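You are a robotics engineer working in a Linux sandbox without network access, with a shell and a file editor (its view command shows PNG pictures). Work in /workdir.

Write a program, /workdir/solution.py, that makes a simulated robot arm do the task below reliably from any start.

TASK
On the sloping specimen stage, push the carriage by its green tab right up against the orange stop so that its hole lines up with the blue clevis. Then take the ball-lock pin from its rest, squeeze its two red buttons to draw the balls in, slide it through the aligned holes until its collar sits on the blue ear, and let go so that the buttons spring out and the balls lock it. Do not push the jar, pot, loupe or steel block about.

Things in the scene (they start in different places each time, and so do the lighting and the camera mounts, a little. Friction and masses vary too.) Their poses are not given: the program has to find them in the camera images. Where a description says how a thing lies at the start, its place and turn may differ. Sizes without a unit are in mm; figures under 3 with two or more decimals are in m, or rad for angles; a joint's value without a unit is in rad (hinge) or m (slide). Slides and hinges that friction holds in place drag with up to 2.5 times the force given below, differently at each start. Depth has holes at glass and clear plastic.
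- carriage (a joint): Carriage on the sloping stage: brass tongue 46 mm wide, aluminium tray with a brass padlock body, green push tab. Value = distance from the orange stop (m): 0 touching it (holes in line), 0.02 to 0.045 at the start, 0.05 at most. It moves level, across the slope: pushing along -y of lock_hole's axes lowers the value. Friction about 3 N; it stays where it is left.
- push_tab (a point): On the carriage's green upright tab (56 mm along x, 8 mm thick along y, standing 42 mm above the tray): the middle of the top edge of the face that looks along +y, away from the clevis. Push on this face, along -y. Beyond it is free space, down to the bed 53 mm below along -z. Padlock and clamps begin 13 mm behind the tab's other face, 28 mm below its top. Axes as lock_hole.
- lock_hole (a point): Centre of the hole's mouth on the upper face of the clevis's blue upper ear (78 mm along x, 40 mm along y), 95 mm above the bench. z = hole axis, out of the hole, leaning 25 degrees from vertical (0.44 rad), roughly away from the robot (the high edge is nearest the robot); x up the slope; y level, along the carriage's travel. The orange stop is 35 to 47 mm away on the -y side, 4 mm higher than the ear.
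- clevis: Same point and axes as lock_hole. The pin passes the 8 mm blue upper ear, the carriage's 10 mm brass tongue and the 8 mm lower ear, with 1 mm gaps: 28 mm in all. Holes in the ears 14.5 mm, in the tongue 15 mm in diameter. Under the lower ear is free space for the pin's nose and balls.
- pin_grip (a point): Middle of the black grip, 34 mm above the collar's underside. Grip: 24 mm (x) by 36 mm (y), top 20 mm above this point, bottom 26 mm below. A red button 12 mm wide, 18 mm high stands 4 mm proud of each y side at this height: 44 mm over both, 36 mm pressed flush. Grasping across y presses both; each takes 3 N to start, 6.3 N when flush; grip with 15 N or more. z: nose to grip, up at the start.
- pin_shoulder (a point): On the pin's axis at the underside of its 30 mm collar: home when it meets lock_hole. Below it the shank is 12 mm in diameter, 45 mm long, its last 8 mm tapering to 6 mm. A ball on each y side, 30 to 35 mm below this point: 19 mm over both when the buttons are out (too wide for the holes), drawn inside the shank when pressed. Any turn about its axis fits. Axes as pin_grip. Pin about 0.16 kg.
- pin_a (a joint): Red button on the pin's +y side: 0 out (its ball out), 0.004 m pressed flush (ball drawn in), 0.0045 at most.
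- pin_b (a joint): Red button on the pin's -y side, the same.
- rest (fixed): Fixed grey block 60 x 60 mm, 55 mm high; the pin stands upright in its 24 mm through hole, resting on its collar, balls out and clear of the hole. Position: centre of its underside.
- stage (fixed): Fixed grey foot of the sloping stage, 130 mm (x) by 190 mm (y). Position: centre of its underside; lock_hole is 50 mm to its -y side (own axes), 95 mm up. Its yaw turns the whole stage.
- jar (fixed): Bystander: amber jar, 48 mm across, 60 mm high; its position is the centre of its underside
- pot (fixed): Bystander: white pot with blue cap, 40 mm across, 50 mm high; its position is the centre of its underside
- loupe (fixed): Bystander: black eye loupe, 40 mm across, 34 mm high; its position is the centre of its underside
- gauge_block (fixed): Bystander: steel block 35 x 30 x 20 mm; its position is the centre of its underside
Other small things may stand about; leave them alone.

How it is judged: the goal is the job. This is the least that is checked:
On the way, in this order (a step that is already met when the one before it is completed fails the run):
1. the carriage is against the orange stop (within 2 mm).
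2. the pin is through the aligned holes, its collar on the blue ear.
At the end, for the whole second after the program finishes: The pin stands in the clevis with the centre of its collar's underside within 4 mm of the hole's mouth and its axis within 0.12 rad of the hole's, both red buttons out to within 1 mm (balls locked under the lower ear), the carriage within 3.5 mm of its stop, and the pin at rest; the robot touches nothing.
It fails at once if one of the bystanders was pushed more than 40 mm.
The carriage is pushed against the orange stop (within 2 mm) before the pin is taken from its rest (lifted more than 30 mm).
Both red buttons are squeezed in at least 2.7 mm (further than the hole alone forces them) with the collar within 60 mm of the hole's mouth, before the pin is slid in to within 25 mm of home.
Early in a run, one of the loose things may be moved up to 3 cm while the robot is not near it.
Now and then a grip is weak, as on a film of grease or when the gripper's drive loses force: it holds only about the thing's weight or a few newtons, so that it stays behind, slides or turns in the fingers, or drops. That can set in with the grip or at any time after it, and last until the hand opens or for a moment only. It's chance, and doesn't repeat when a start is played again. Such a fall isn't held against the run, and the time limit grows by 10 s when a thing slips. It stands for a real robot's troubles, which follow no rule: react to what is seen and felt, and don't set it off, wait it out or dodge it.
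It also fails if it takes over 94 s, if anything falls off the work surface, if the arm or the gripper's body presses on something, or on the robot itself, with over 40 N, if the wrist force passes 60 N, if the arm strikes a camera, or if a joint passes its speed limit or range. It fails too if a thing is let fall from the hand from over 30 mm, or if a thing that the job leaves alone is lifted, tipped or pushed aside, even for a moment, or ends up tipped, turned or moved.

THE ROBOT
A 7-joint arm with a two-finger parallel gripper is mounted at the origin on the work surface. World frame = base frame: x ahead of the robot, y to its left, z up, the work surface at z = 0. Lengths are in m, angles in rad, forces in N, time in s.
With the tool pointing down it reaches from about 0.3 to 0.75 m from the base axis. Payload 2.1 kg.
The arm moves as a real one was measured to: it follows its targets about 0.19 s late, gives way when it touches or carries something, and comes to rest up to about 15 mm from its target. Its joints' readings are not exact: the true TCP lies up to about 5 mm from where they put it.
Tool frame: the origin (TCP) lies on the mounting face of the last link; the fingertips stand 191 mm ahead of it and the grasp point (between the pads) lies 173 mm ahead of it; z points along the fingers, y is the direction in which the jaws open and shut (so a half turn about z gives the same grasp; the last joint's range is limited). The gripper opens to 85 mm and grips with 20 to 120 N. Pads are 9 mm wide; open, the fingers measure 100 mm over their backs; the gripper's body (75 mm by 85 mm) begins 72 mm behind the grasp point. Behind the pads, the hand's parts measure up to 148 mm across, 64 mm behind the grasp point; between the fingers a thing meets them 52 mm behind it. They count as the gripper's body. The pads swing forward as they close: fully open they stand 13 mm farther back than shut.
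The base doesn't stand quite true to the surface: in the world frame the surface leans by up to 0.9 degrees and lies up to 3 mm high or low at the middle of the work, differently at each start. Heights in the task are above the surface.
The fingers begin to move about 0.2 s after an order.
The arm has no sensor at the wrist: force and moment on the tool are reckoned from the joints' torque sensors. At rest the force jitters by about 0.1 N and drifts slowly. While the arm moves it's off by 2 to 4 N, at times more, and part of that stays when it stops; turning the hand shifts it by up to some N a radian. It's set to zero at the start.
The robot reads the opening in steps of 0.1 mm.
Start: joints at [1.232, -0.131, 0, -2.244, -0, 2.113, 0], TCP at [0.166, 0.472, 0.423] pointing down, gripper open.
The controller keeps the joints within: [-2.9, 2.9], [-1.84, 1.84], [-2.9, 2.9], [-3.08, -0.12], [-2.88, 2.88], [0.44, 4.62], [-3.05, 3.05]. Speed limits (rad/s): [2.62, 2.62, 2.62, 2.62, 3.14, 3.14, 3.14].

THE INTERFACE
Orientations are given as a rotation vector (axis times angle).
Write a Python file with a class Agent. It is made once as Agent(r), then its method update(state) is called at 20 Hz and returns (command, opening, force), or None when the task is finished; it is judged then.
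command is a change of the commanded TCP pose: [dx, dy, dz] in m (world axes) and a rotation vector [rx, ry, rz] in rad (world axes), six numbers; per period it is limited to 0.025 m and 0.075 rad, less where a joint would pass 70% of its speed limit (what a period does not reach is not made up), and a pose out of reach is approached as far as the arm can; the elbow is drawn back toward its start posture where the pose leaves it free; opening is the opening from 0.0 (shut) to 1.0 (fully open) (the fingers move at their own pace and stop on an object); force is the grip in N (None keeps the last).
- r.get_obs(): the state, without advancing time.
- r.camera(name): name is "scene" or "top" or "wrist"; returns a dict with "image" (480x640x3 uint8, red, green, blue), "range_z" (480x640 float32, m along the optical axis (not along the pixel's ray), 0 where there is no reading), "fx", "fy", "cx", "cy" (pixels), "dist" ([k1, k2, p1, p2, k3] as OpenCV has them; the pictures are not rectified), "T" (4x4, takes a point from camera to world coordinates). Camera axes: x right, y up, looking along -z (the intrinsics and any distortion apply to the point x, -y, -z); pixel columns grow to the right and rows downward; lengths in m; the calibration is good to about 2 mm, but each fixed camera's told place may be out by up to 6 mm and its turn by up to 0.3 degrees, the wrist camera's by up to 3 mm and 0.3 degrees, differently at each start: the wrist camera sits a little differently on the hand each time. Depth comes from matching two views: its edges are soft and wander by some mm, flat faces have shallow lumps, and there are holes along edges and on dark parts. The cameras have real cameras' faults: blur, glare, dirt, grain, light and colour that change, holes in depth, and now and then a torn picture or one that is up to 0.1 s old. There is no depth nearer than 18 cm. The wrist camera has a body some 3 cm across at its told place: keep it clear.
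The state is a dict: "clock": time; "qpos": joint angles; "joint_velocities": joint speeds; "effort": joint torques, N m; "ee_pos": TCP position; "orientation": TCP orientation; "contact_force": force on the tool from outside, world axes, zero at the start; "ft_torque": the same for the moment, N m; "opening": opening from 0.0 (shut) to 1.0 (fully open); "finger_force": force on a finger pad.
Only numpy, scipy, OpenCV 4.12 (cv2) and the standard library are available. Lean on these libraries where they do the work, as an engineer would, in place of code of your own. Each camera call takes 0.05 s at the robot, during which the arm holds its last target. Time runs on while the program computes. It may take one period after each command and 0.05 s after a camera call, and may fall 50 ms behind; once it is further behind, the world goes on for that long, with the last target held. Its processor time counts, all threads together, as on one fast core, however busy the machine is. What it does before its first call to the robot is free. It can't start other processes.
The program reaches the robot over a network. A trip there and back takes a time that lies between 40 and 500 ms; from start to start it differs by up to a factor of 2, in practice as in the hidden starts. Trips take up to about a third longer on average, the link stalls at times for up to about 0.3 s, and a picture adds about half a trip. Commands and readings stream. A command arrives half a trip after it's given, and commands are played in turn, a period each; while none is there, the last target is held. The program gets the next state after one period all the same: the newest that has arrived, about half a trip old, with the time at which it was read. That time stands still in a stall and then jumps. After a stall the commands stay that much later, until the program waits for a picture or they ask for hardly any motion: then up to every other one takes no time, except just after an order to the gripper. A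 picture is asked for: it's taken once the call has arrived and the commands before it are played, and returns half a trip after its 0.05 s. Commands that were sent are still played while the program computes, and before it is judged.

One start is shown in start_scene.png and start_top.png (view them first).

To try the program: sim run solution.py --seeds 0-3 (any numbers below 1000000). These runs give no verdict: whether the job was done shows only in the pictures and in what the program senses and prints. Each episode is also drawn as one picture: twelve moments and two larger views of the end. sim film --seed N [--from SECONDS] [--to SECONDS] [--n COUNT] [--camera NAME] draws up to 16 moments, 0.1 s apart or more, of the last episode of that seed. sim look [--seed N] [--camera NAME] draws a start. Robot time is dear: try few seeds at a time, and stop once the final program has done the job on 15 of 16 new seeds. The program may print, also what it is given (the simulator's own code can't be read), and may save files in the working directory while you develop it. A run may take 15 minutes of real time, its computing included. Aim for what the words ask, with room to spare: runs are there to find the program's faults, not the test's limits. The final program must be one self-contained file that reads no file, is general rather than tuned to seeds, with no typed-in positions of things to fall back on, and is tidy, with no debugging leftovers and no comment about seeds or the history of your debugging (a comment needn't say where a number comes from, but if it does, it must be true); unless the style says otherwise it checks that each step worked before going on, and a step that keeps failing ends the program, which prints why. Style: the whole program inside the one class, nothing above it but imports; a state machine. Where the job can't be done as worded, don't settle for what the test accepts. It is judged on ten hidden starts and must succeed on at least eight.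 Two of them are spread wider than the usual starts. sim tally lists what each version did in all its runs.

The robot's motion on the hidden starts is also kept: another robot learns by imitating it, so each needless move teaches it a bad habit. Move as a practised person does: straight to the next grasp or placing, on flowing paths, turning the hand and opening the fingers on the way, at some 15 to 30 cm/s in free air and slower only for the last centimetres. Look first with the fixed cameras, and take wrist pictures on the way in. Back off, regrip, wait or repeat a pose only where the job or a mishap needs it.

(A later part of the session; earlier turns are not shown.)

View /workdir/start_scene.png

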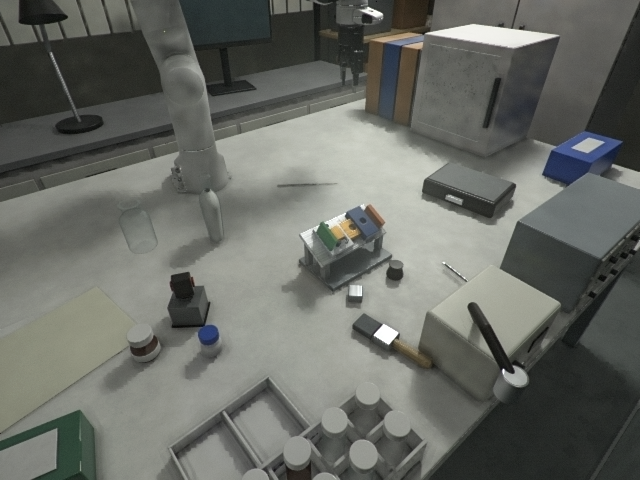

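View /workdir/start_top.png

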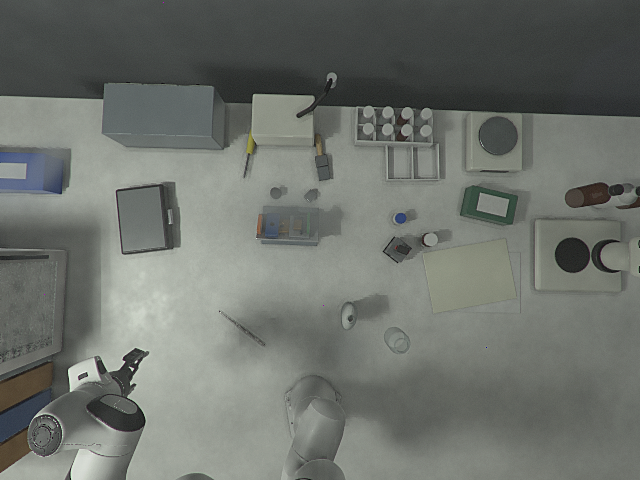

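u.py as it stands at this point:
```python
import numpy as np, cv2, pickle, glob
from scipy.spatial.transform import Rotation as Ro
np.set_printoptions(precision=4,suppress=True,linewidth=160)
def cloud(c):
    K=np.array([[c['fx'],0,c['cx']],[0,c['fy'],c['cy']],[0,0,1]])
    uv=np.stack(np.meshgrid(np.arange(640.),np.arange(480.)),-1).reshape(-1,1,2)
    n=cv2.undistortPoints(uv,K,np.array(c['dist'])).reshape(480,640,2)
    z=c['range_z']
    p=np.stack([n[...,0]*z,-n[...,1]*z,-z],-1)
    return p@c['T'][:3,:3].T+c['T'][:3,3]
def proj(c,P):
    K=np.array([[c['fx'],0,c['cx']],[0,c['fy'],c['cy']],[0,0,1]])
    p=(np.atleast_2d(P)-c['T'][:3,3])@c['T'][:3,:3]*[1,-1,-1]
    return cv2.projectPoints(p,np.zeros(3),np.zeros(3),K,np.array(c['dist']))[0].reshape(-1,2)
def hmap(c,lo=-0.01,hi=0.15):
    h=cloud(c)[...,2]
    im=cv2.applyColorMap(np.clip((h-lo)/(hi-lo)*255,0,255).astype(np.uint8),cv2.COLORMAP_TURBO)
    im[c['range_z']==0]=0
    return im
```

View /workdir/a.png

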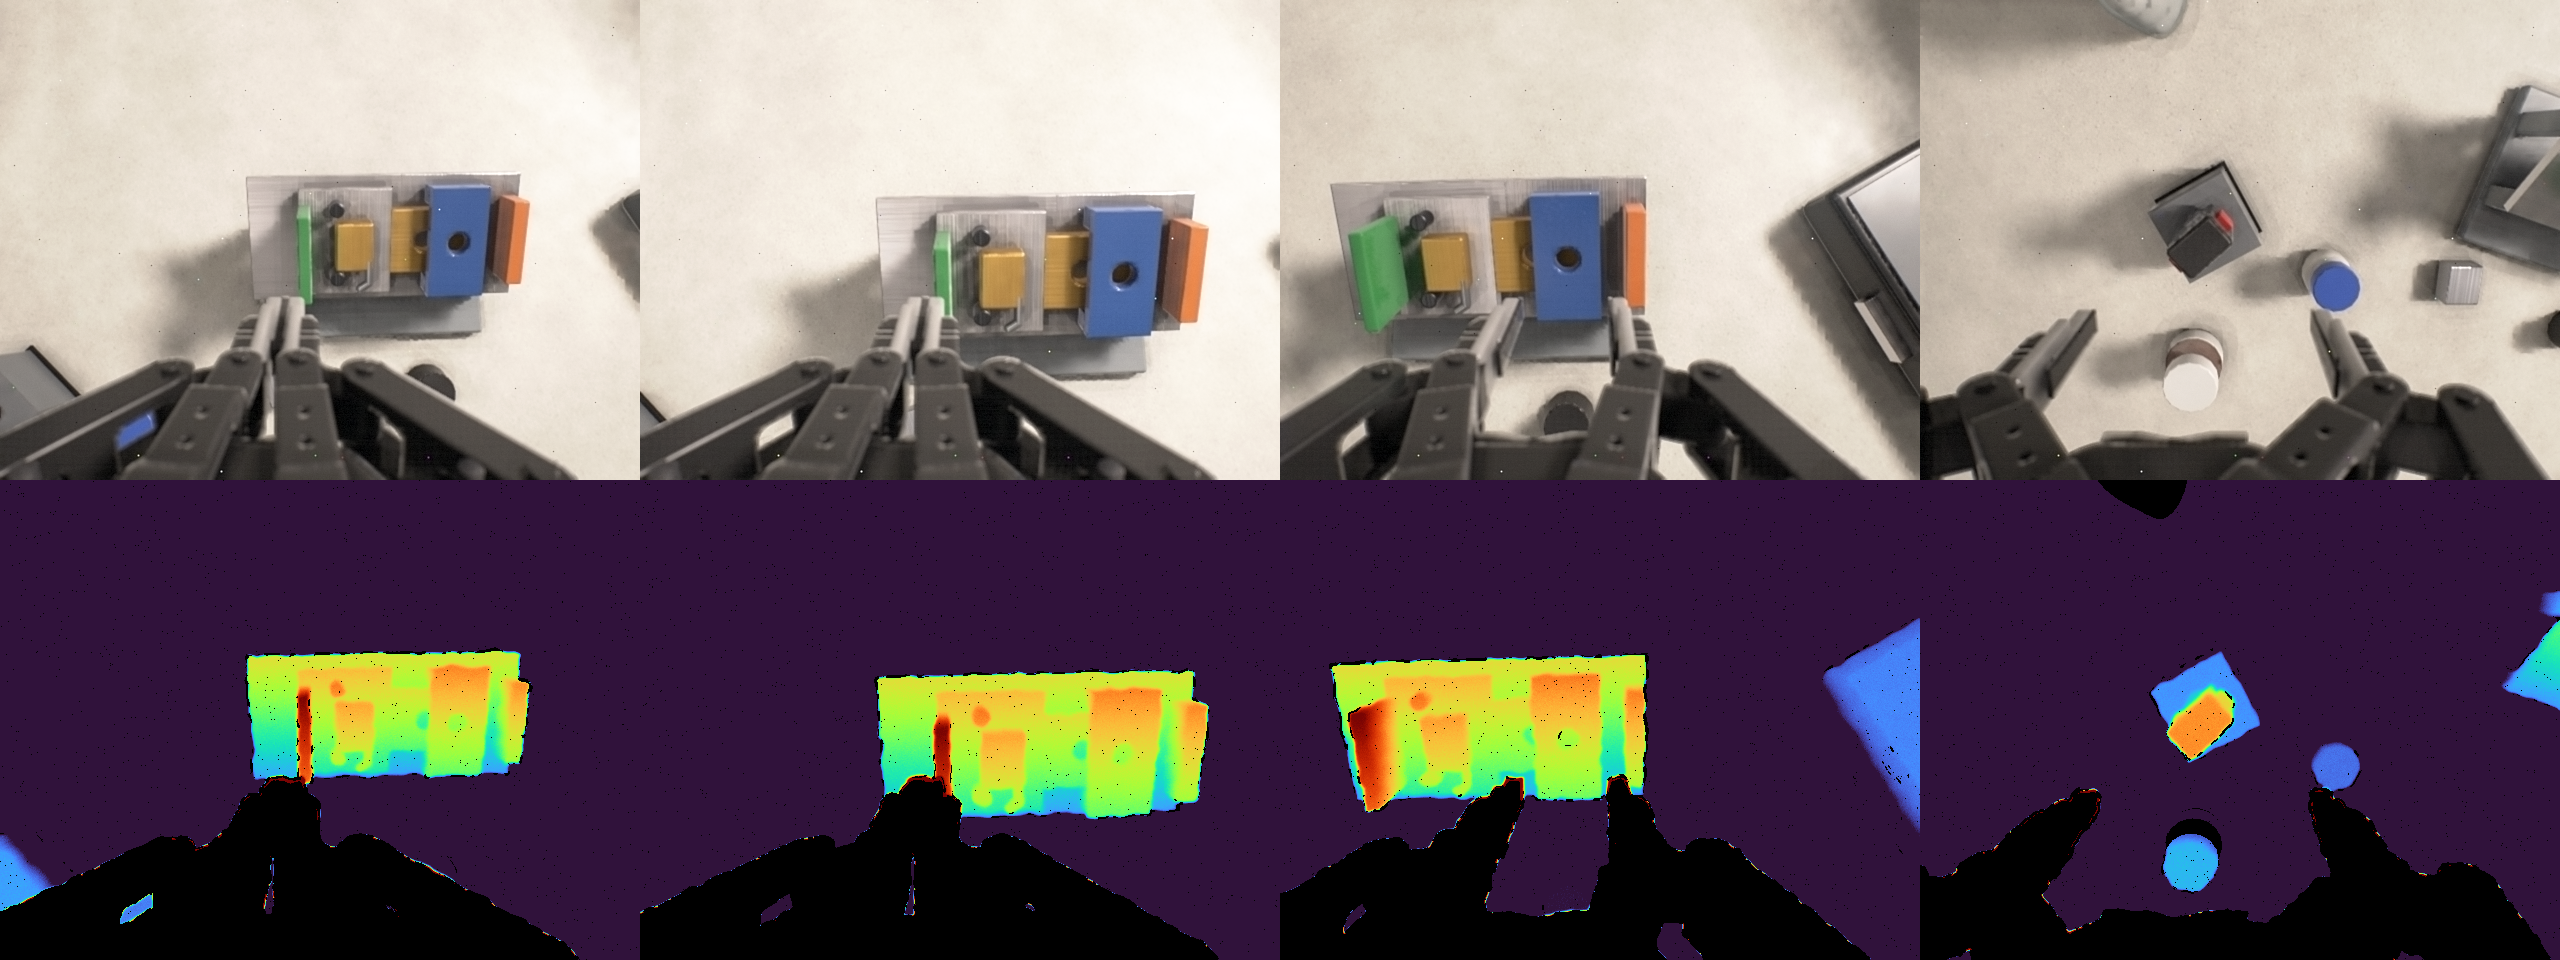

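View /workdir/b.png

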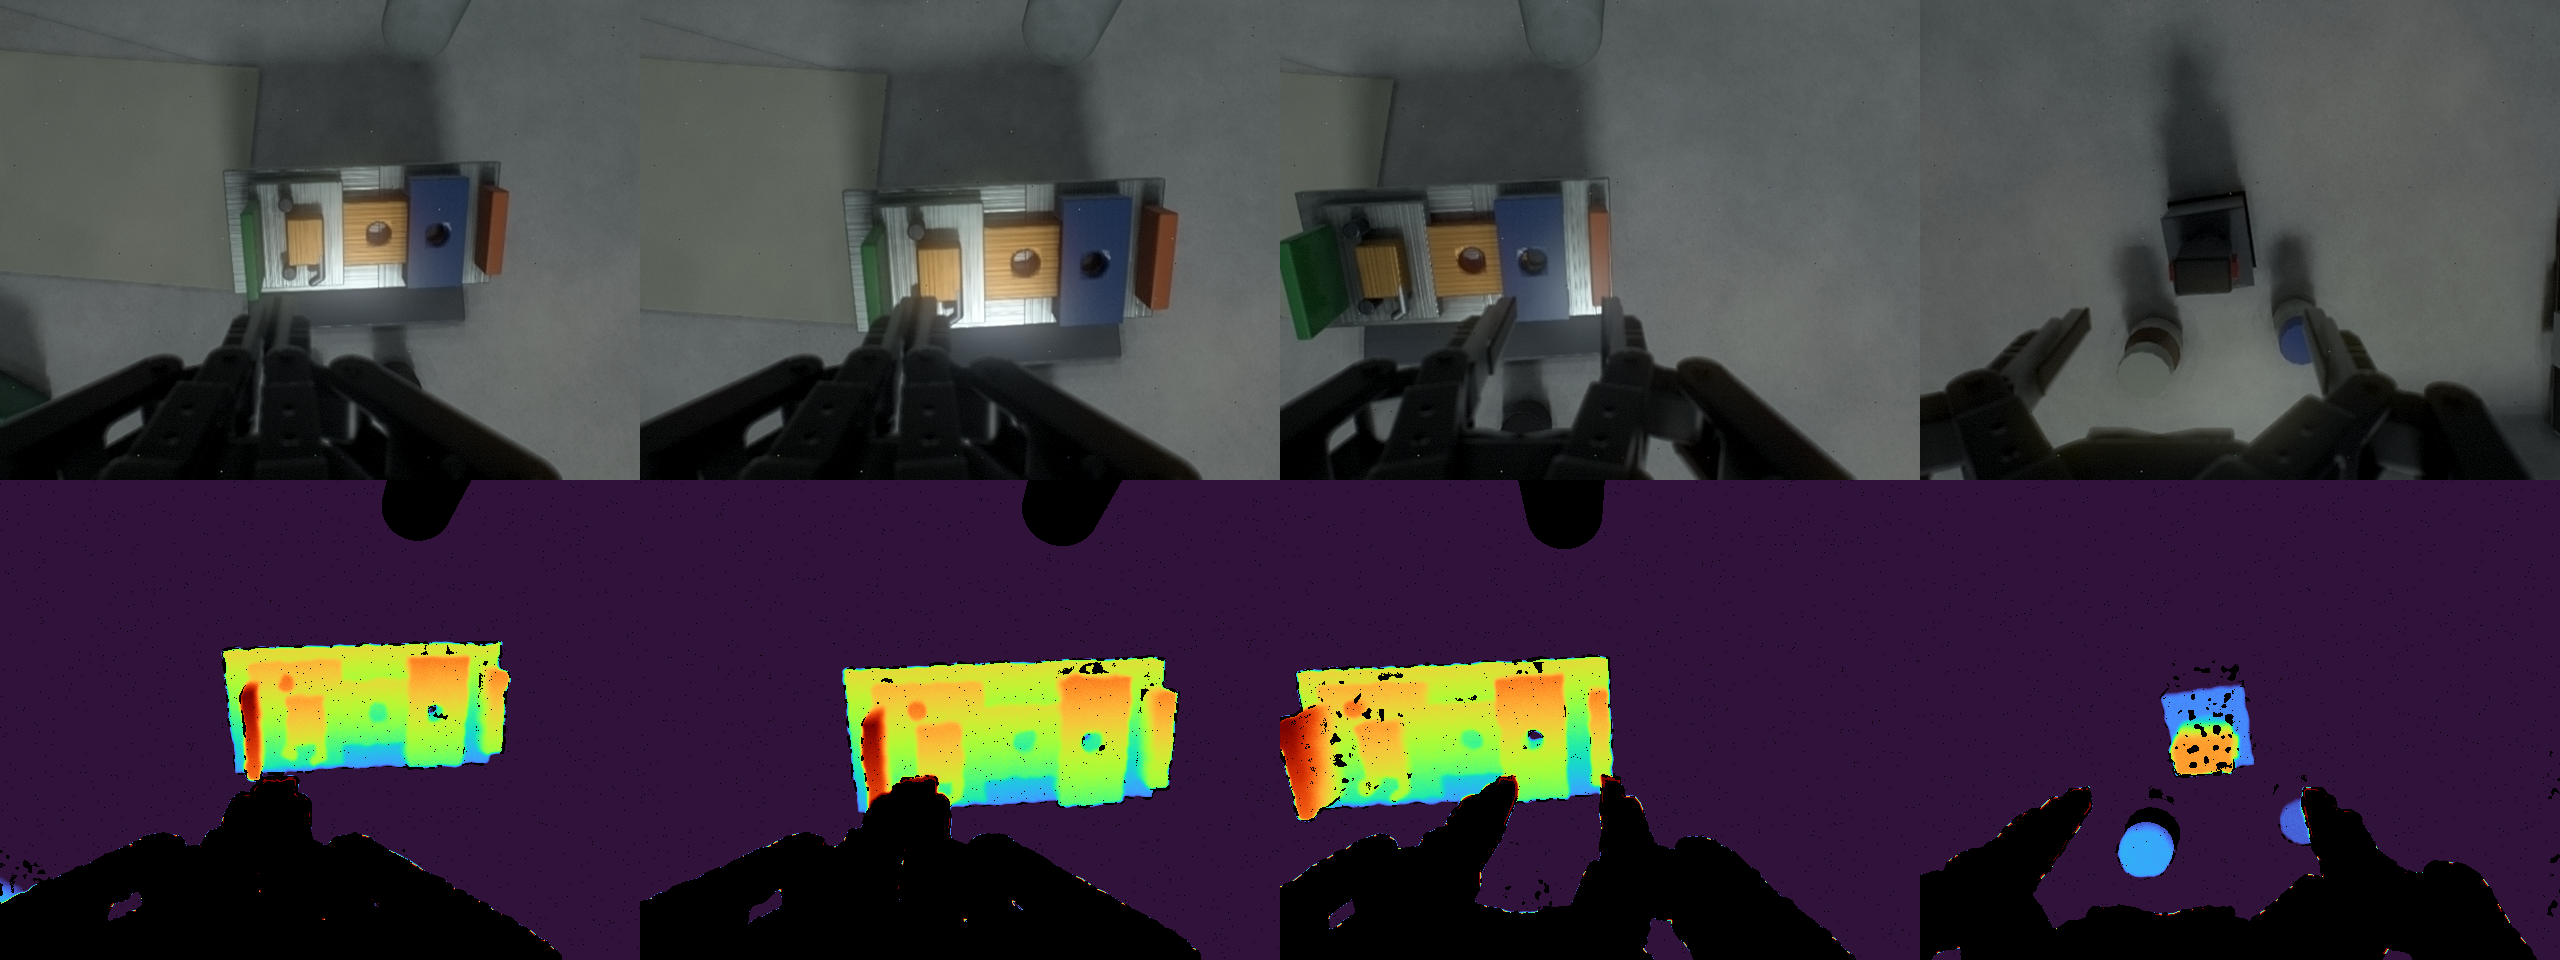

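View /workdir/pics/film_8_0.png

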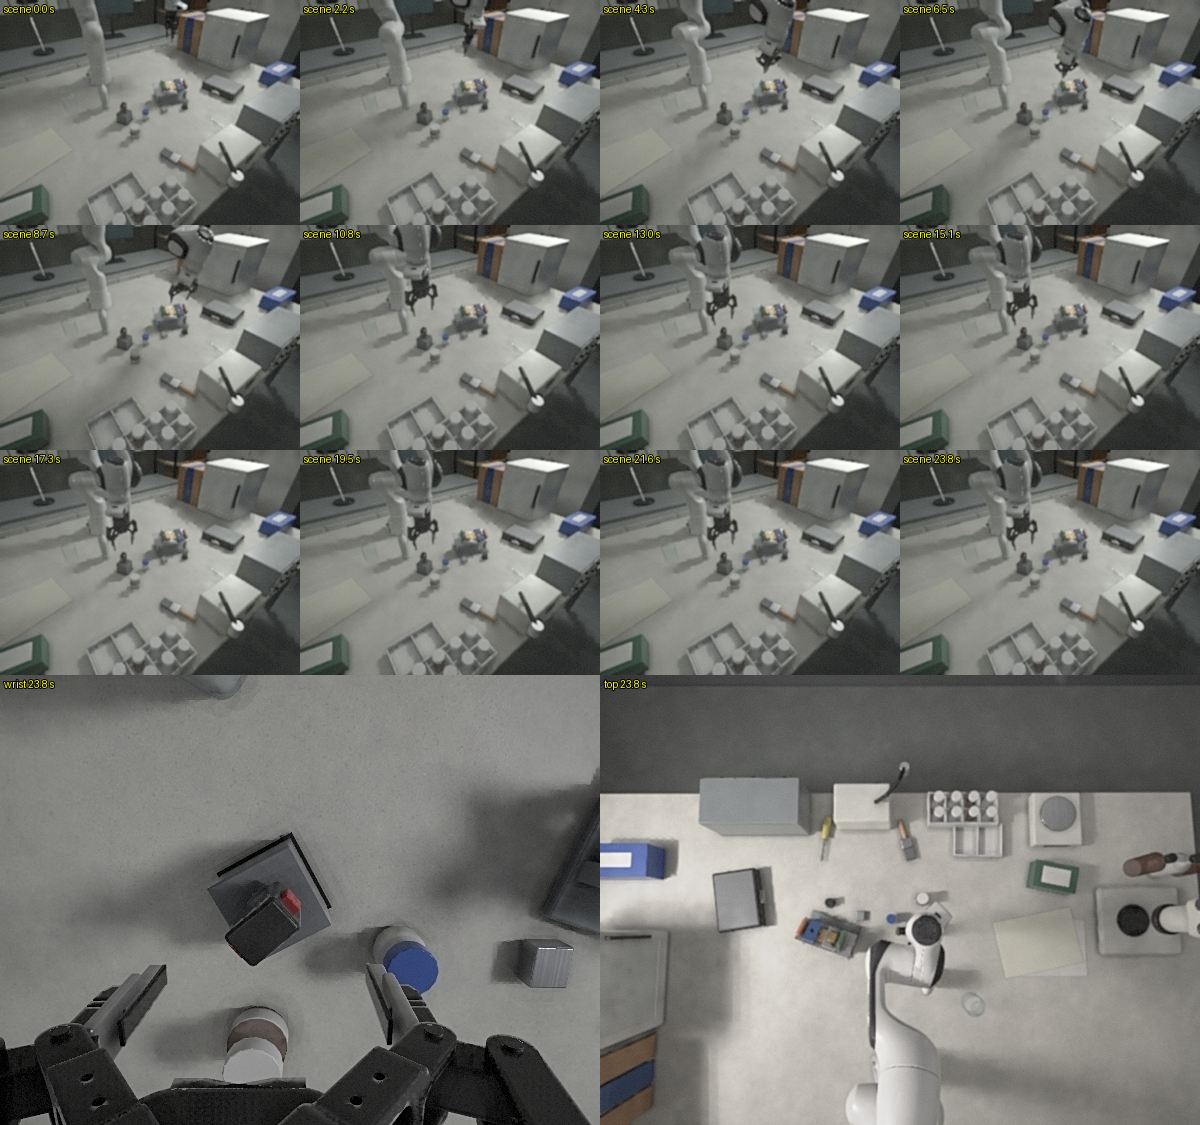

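```bash
cd /workdir; cat >> u.py <<'E'
DH=[(0,.333,0),(0,0,-np.pi/2),(0,.316,np.pi/2),(.0825,0,np.pi/2),(-.0825,.384,-np.pi/2),(0,0,np.pi/2),(.088,0,np.pi/2)]
def fk(q):
    T=np.eye(4);Z=[];O=[]
    for (a,d,al),t in zip(DH,q):
        ca,sa,c,s=np.cos(al),np.sin(al),np.cos(t),np.sin(t)
        T=T@np.array([[c,-s,0,a],[s*ca,c*ca,-sa,-d*sa],[s*sa,c*sa,ca,d*ca],[0,0,0,1]]);Z.append(T[:3,2]);O.append(T[:3,3])
    p=T[:3,3]+.107*T[:3,2];Z=np.array(Z)
    return p,T[:3,:3],np.vstack([np.cross(Z,p-np.array(O)).T,Z.T])
def plot(series,name,W=1800,H=170):
    ims=[]
    for lab,t,ys in series:
        im=np.full((H,W,3),255,np.uint8);lo=min(np.min(y) for y in ys);hi=max(np.max(y) for y in ys)+1e-9
        X=lambda t_:(t_-t[0])/(t[-1]-t[0])*(W-1)
        for s in range(int(t[0])+1,int(t[-1])+1): cv2.line(im,(int(X(s)),0),(int(X(s)),H),(225,)*3);cv2.putText(im,str(s),(int(X(s)),H-3),0,.35,(0,0,0))
        Y=lambda y:(hi-y)/(hi-lo)*(H-10)+5
        cv2.line(im,(0,int(Y(0))),(W,int(Y(0))),(150,)*3)
        for y,c in zip(ys,[(0,0,255),(0,160,0),(255,0,0),(0,0,0)]): cv2.polylines(im,[np.c_[X(t),Y(np.array(y))].astype(np.int32)],False,c,1,cv2.LINE_AA)
        cv2.putText(im,'%s %.4g..%.4g'%(lab,lo,hi),(5,14),0,.5,(0,0,0));im[-1]=0;ims.append(im)
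    cv2.imwrite(name,np.vstack(ims))
E
cat > v3.py <<'E'
from u import *
for k,f in enumerate(sorted(glob.glob('d/p1*'))):
    log,pics=pickle.load(open(f,'rb'))
    st=log[100][0];p,R,J=fk(st['qpos']);print(p-st['ee_pos'],(Ro.from_matrix(R).inv()*Ro.from_rotvec(st['orientation'])).as_rotvec())
    t=np.array([l[0]['clock'] for l in log]);q=np.array([l[0]['qpos'] for l in log]);qd=np.array([l[0]['joint_velocities'] for l in log])
    E=[]
    for i,l in enumerate(log):
        c=log[max(i-7,0)];p,R,J=fk(q[i])
        e=np.r_[c[1]-l[0]['ee_pos'],(Ro.from_rotvec(c[2])*Ro.from_rotvec(l[0]['orientation']).inv()).as_rotvec()]
        E.append(np.linalg.pinv(J)@e)
    E=np.array(E)
    plot([('j%d'%(j+1),t,[np.clip(E[:,j],-.04,.04),np.clip(qd[:,j]*.1,-.04,.04)]) for j in range(7)],'ab'[k]+'.png')
    for n,c,a,b in pics[2:]:
        R=Ro.from_rotvec(b['orientation']).as_matrix();print(R.T@(c['T'][:3,3]-b['ee_pos']),Ro.from_matrix(R.T@c['T'][:3,:3]).as_rotvec(),a['clock'],b['clock'])
E
python3 v3.py
```

View /workdir/a.png

View /workdir/b.png

```text
[ 0. -0.  0.] [ 0. -0. -0.]
[-0.0737 -0.0147  0.0188] [ 2.0807 -2.0828 -0.2745] 0.0 0.675
[-0.0738 -0.0145  0.0189] [ 2.0787 -2.0818 -0.2741] 4.0417 4.3167
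[-0.0738 -0.0146  0.0189] [ 2.0795 -2.0823 -0.2739] 5.9 6.1917
[-0.0737 -0.0146  0.0189] [ 2.0798 -2.0823 -0.2744] 7.7917 8.0333
[-0.0737 -0.0147  0.0189] [ 2.0813 -2.0827 -0.2753] 10.3917 10.7
[-0.0737 -0.0147  0.0189] [ 2.0808 -2.0828 -0.2747] 12.2917 12.55
[0. 0. 0.] [0. 0. 0.]
[-0.0737 -0.0147  0.0188] [ 2.0806 -2.0828 -0.2745] 0.0 0.6667
[-0.074  -0.0149  0.0187] [ 2.0809 -2.082  -0.2746] 5.2 5.4583
[-0.0738 -0.0147  0.0189] [ 2.081  -2.083  -0.2743] 7.0667 7.3083
[-0.0737 -0.0147  0.0188] [ 2.0809 -2.0825 -0.2743] 8.9333 9.1917
[-0.0737 -0.0147  0.0188] [ 2.0807 -2.0829 -0.2747] 11.6917 11.95
[-0.0737 -0.0147  0.0188] [ 2.0809 -2.0829 -0.2747] 13.5417 13.8167
```

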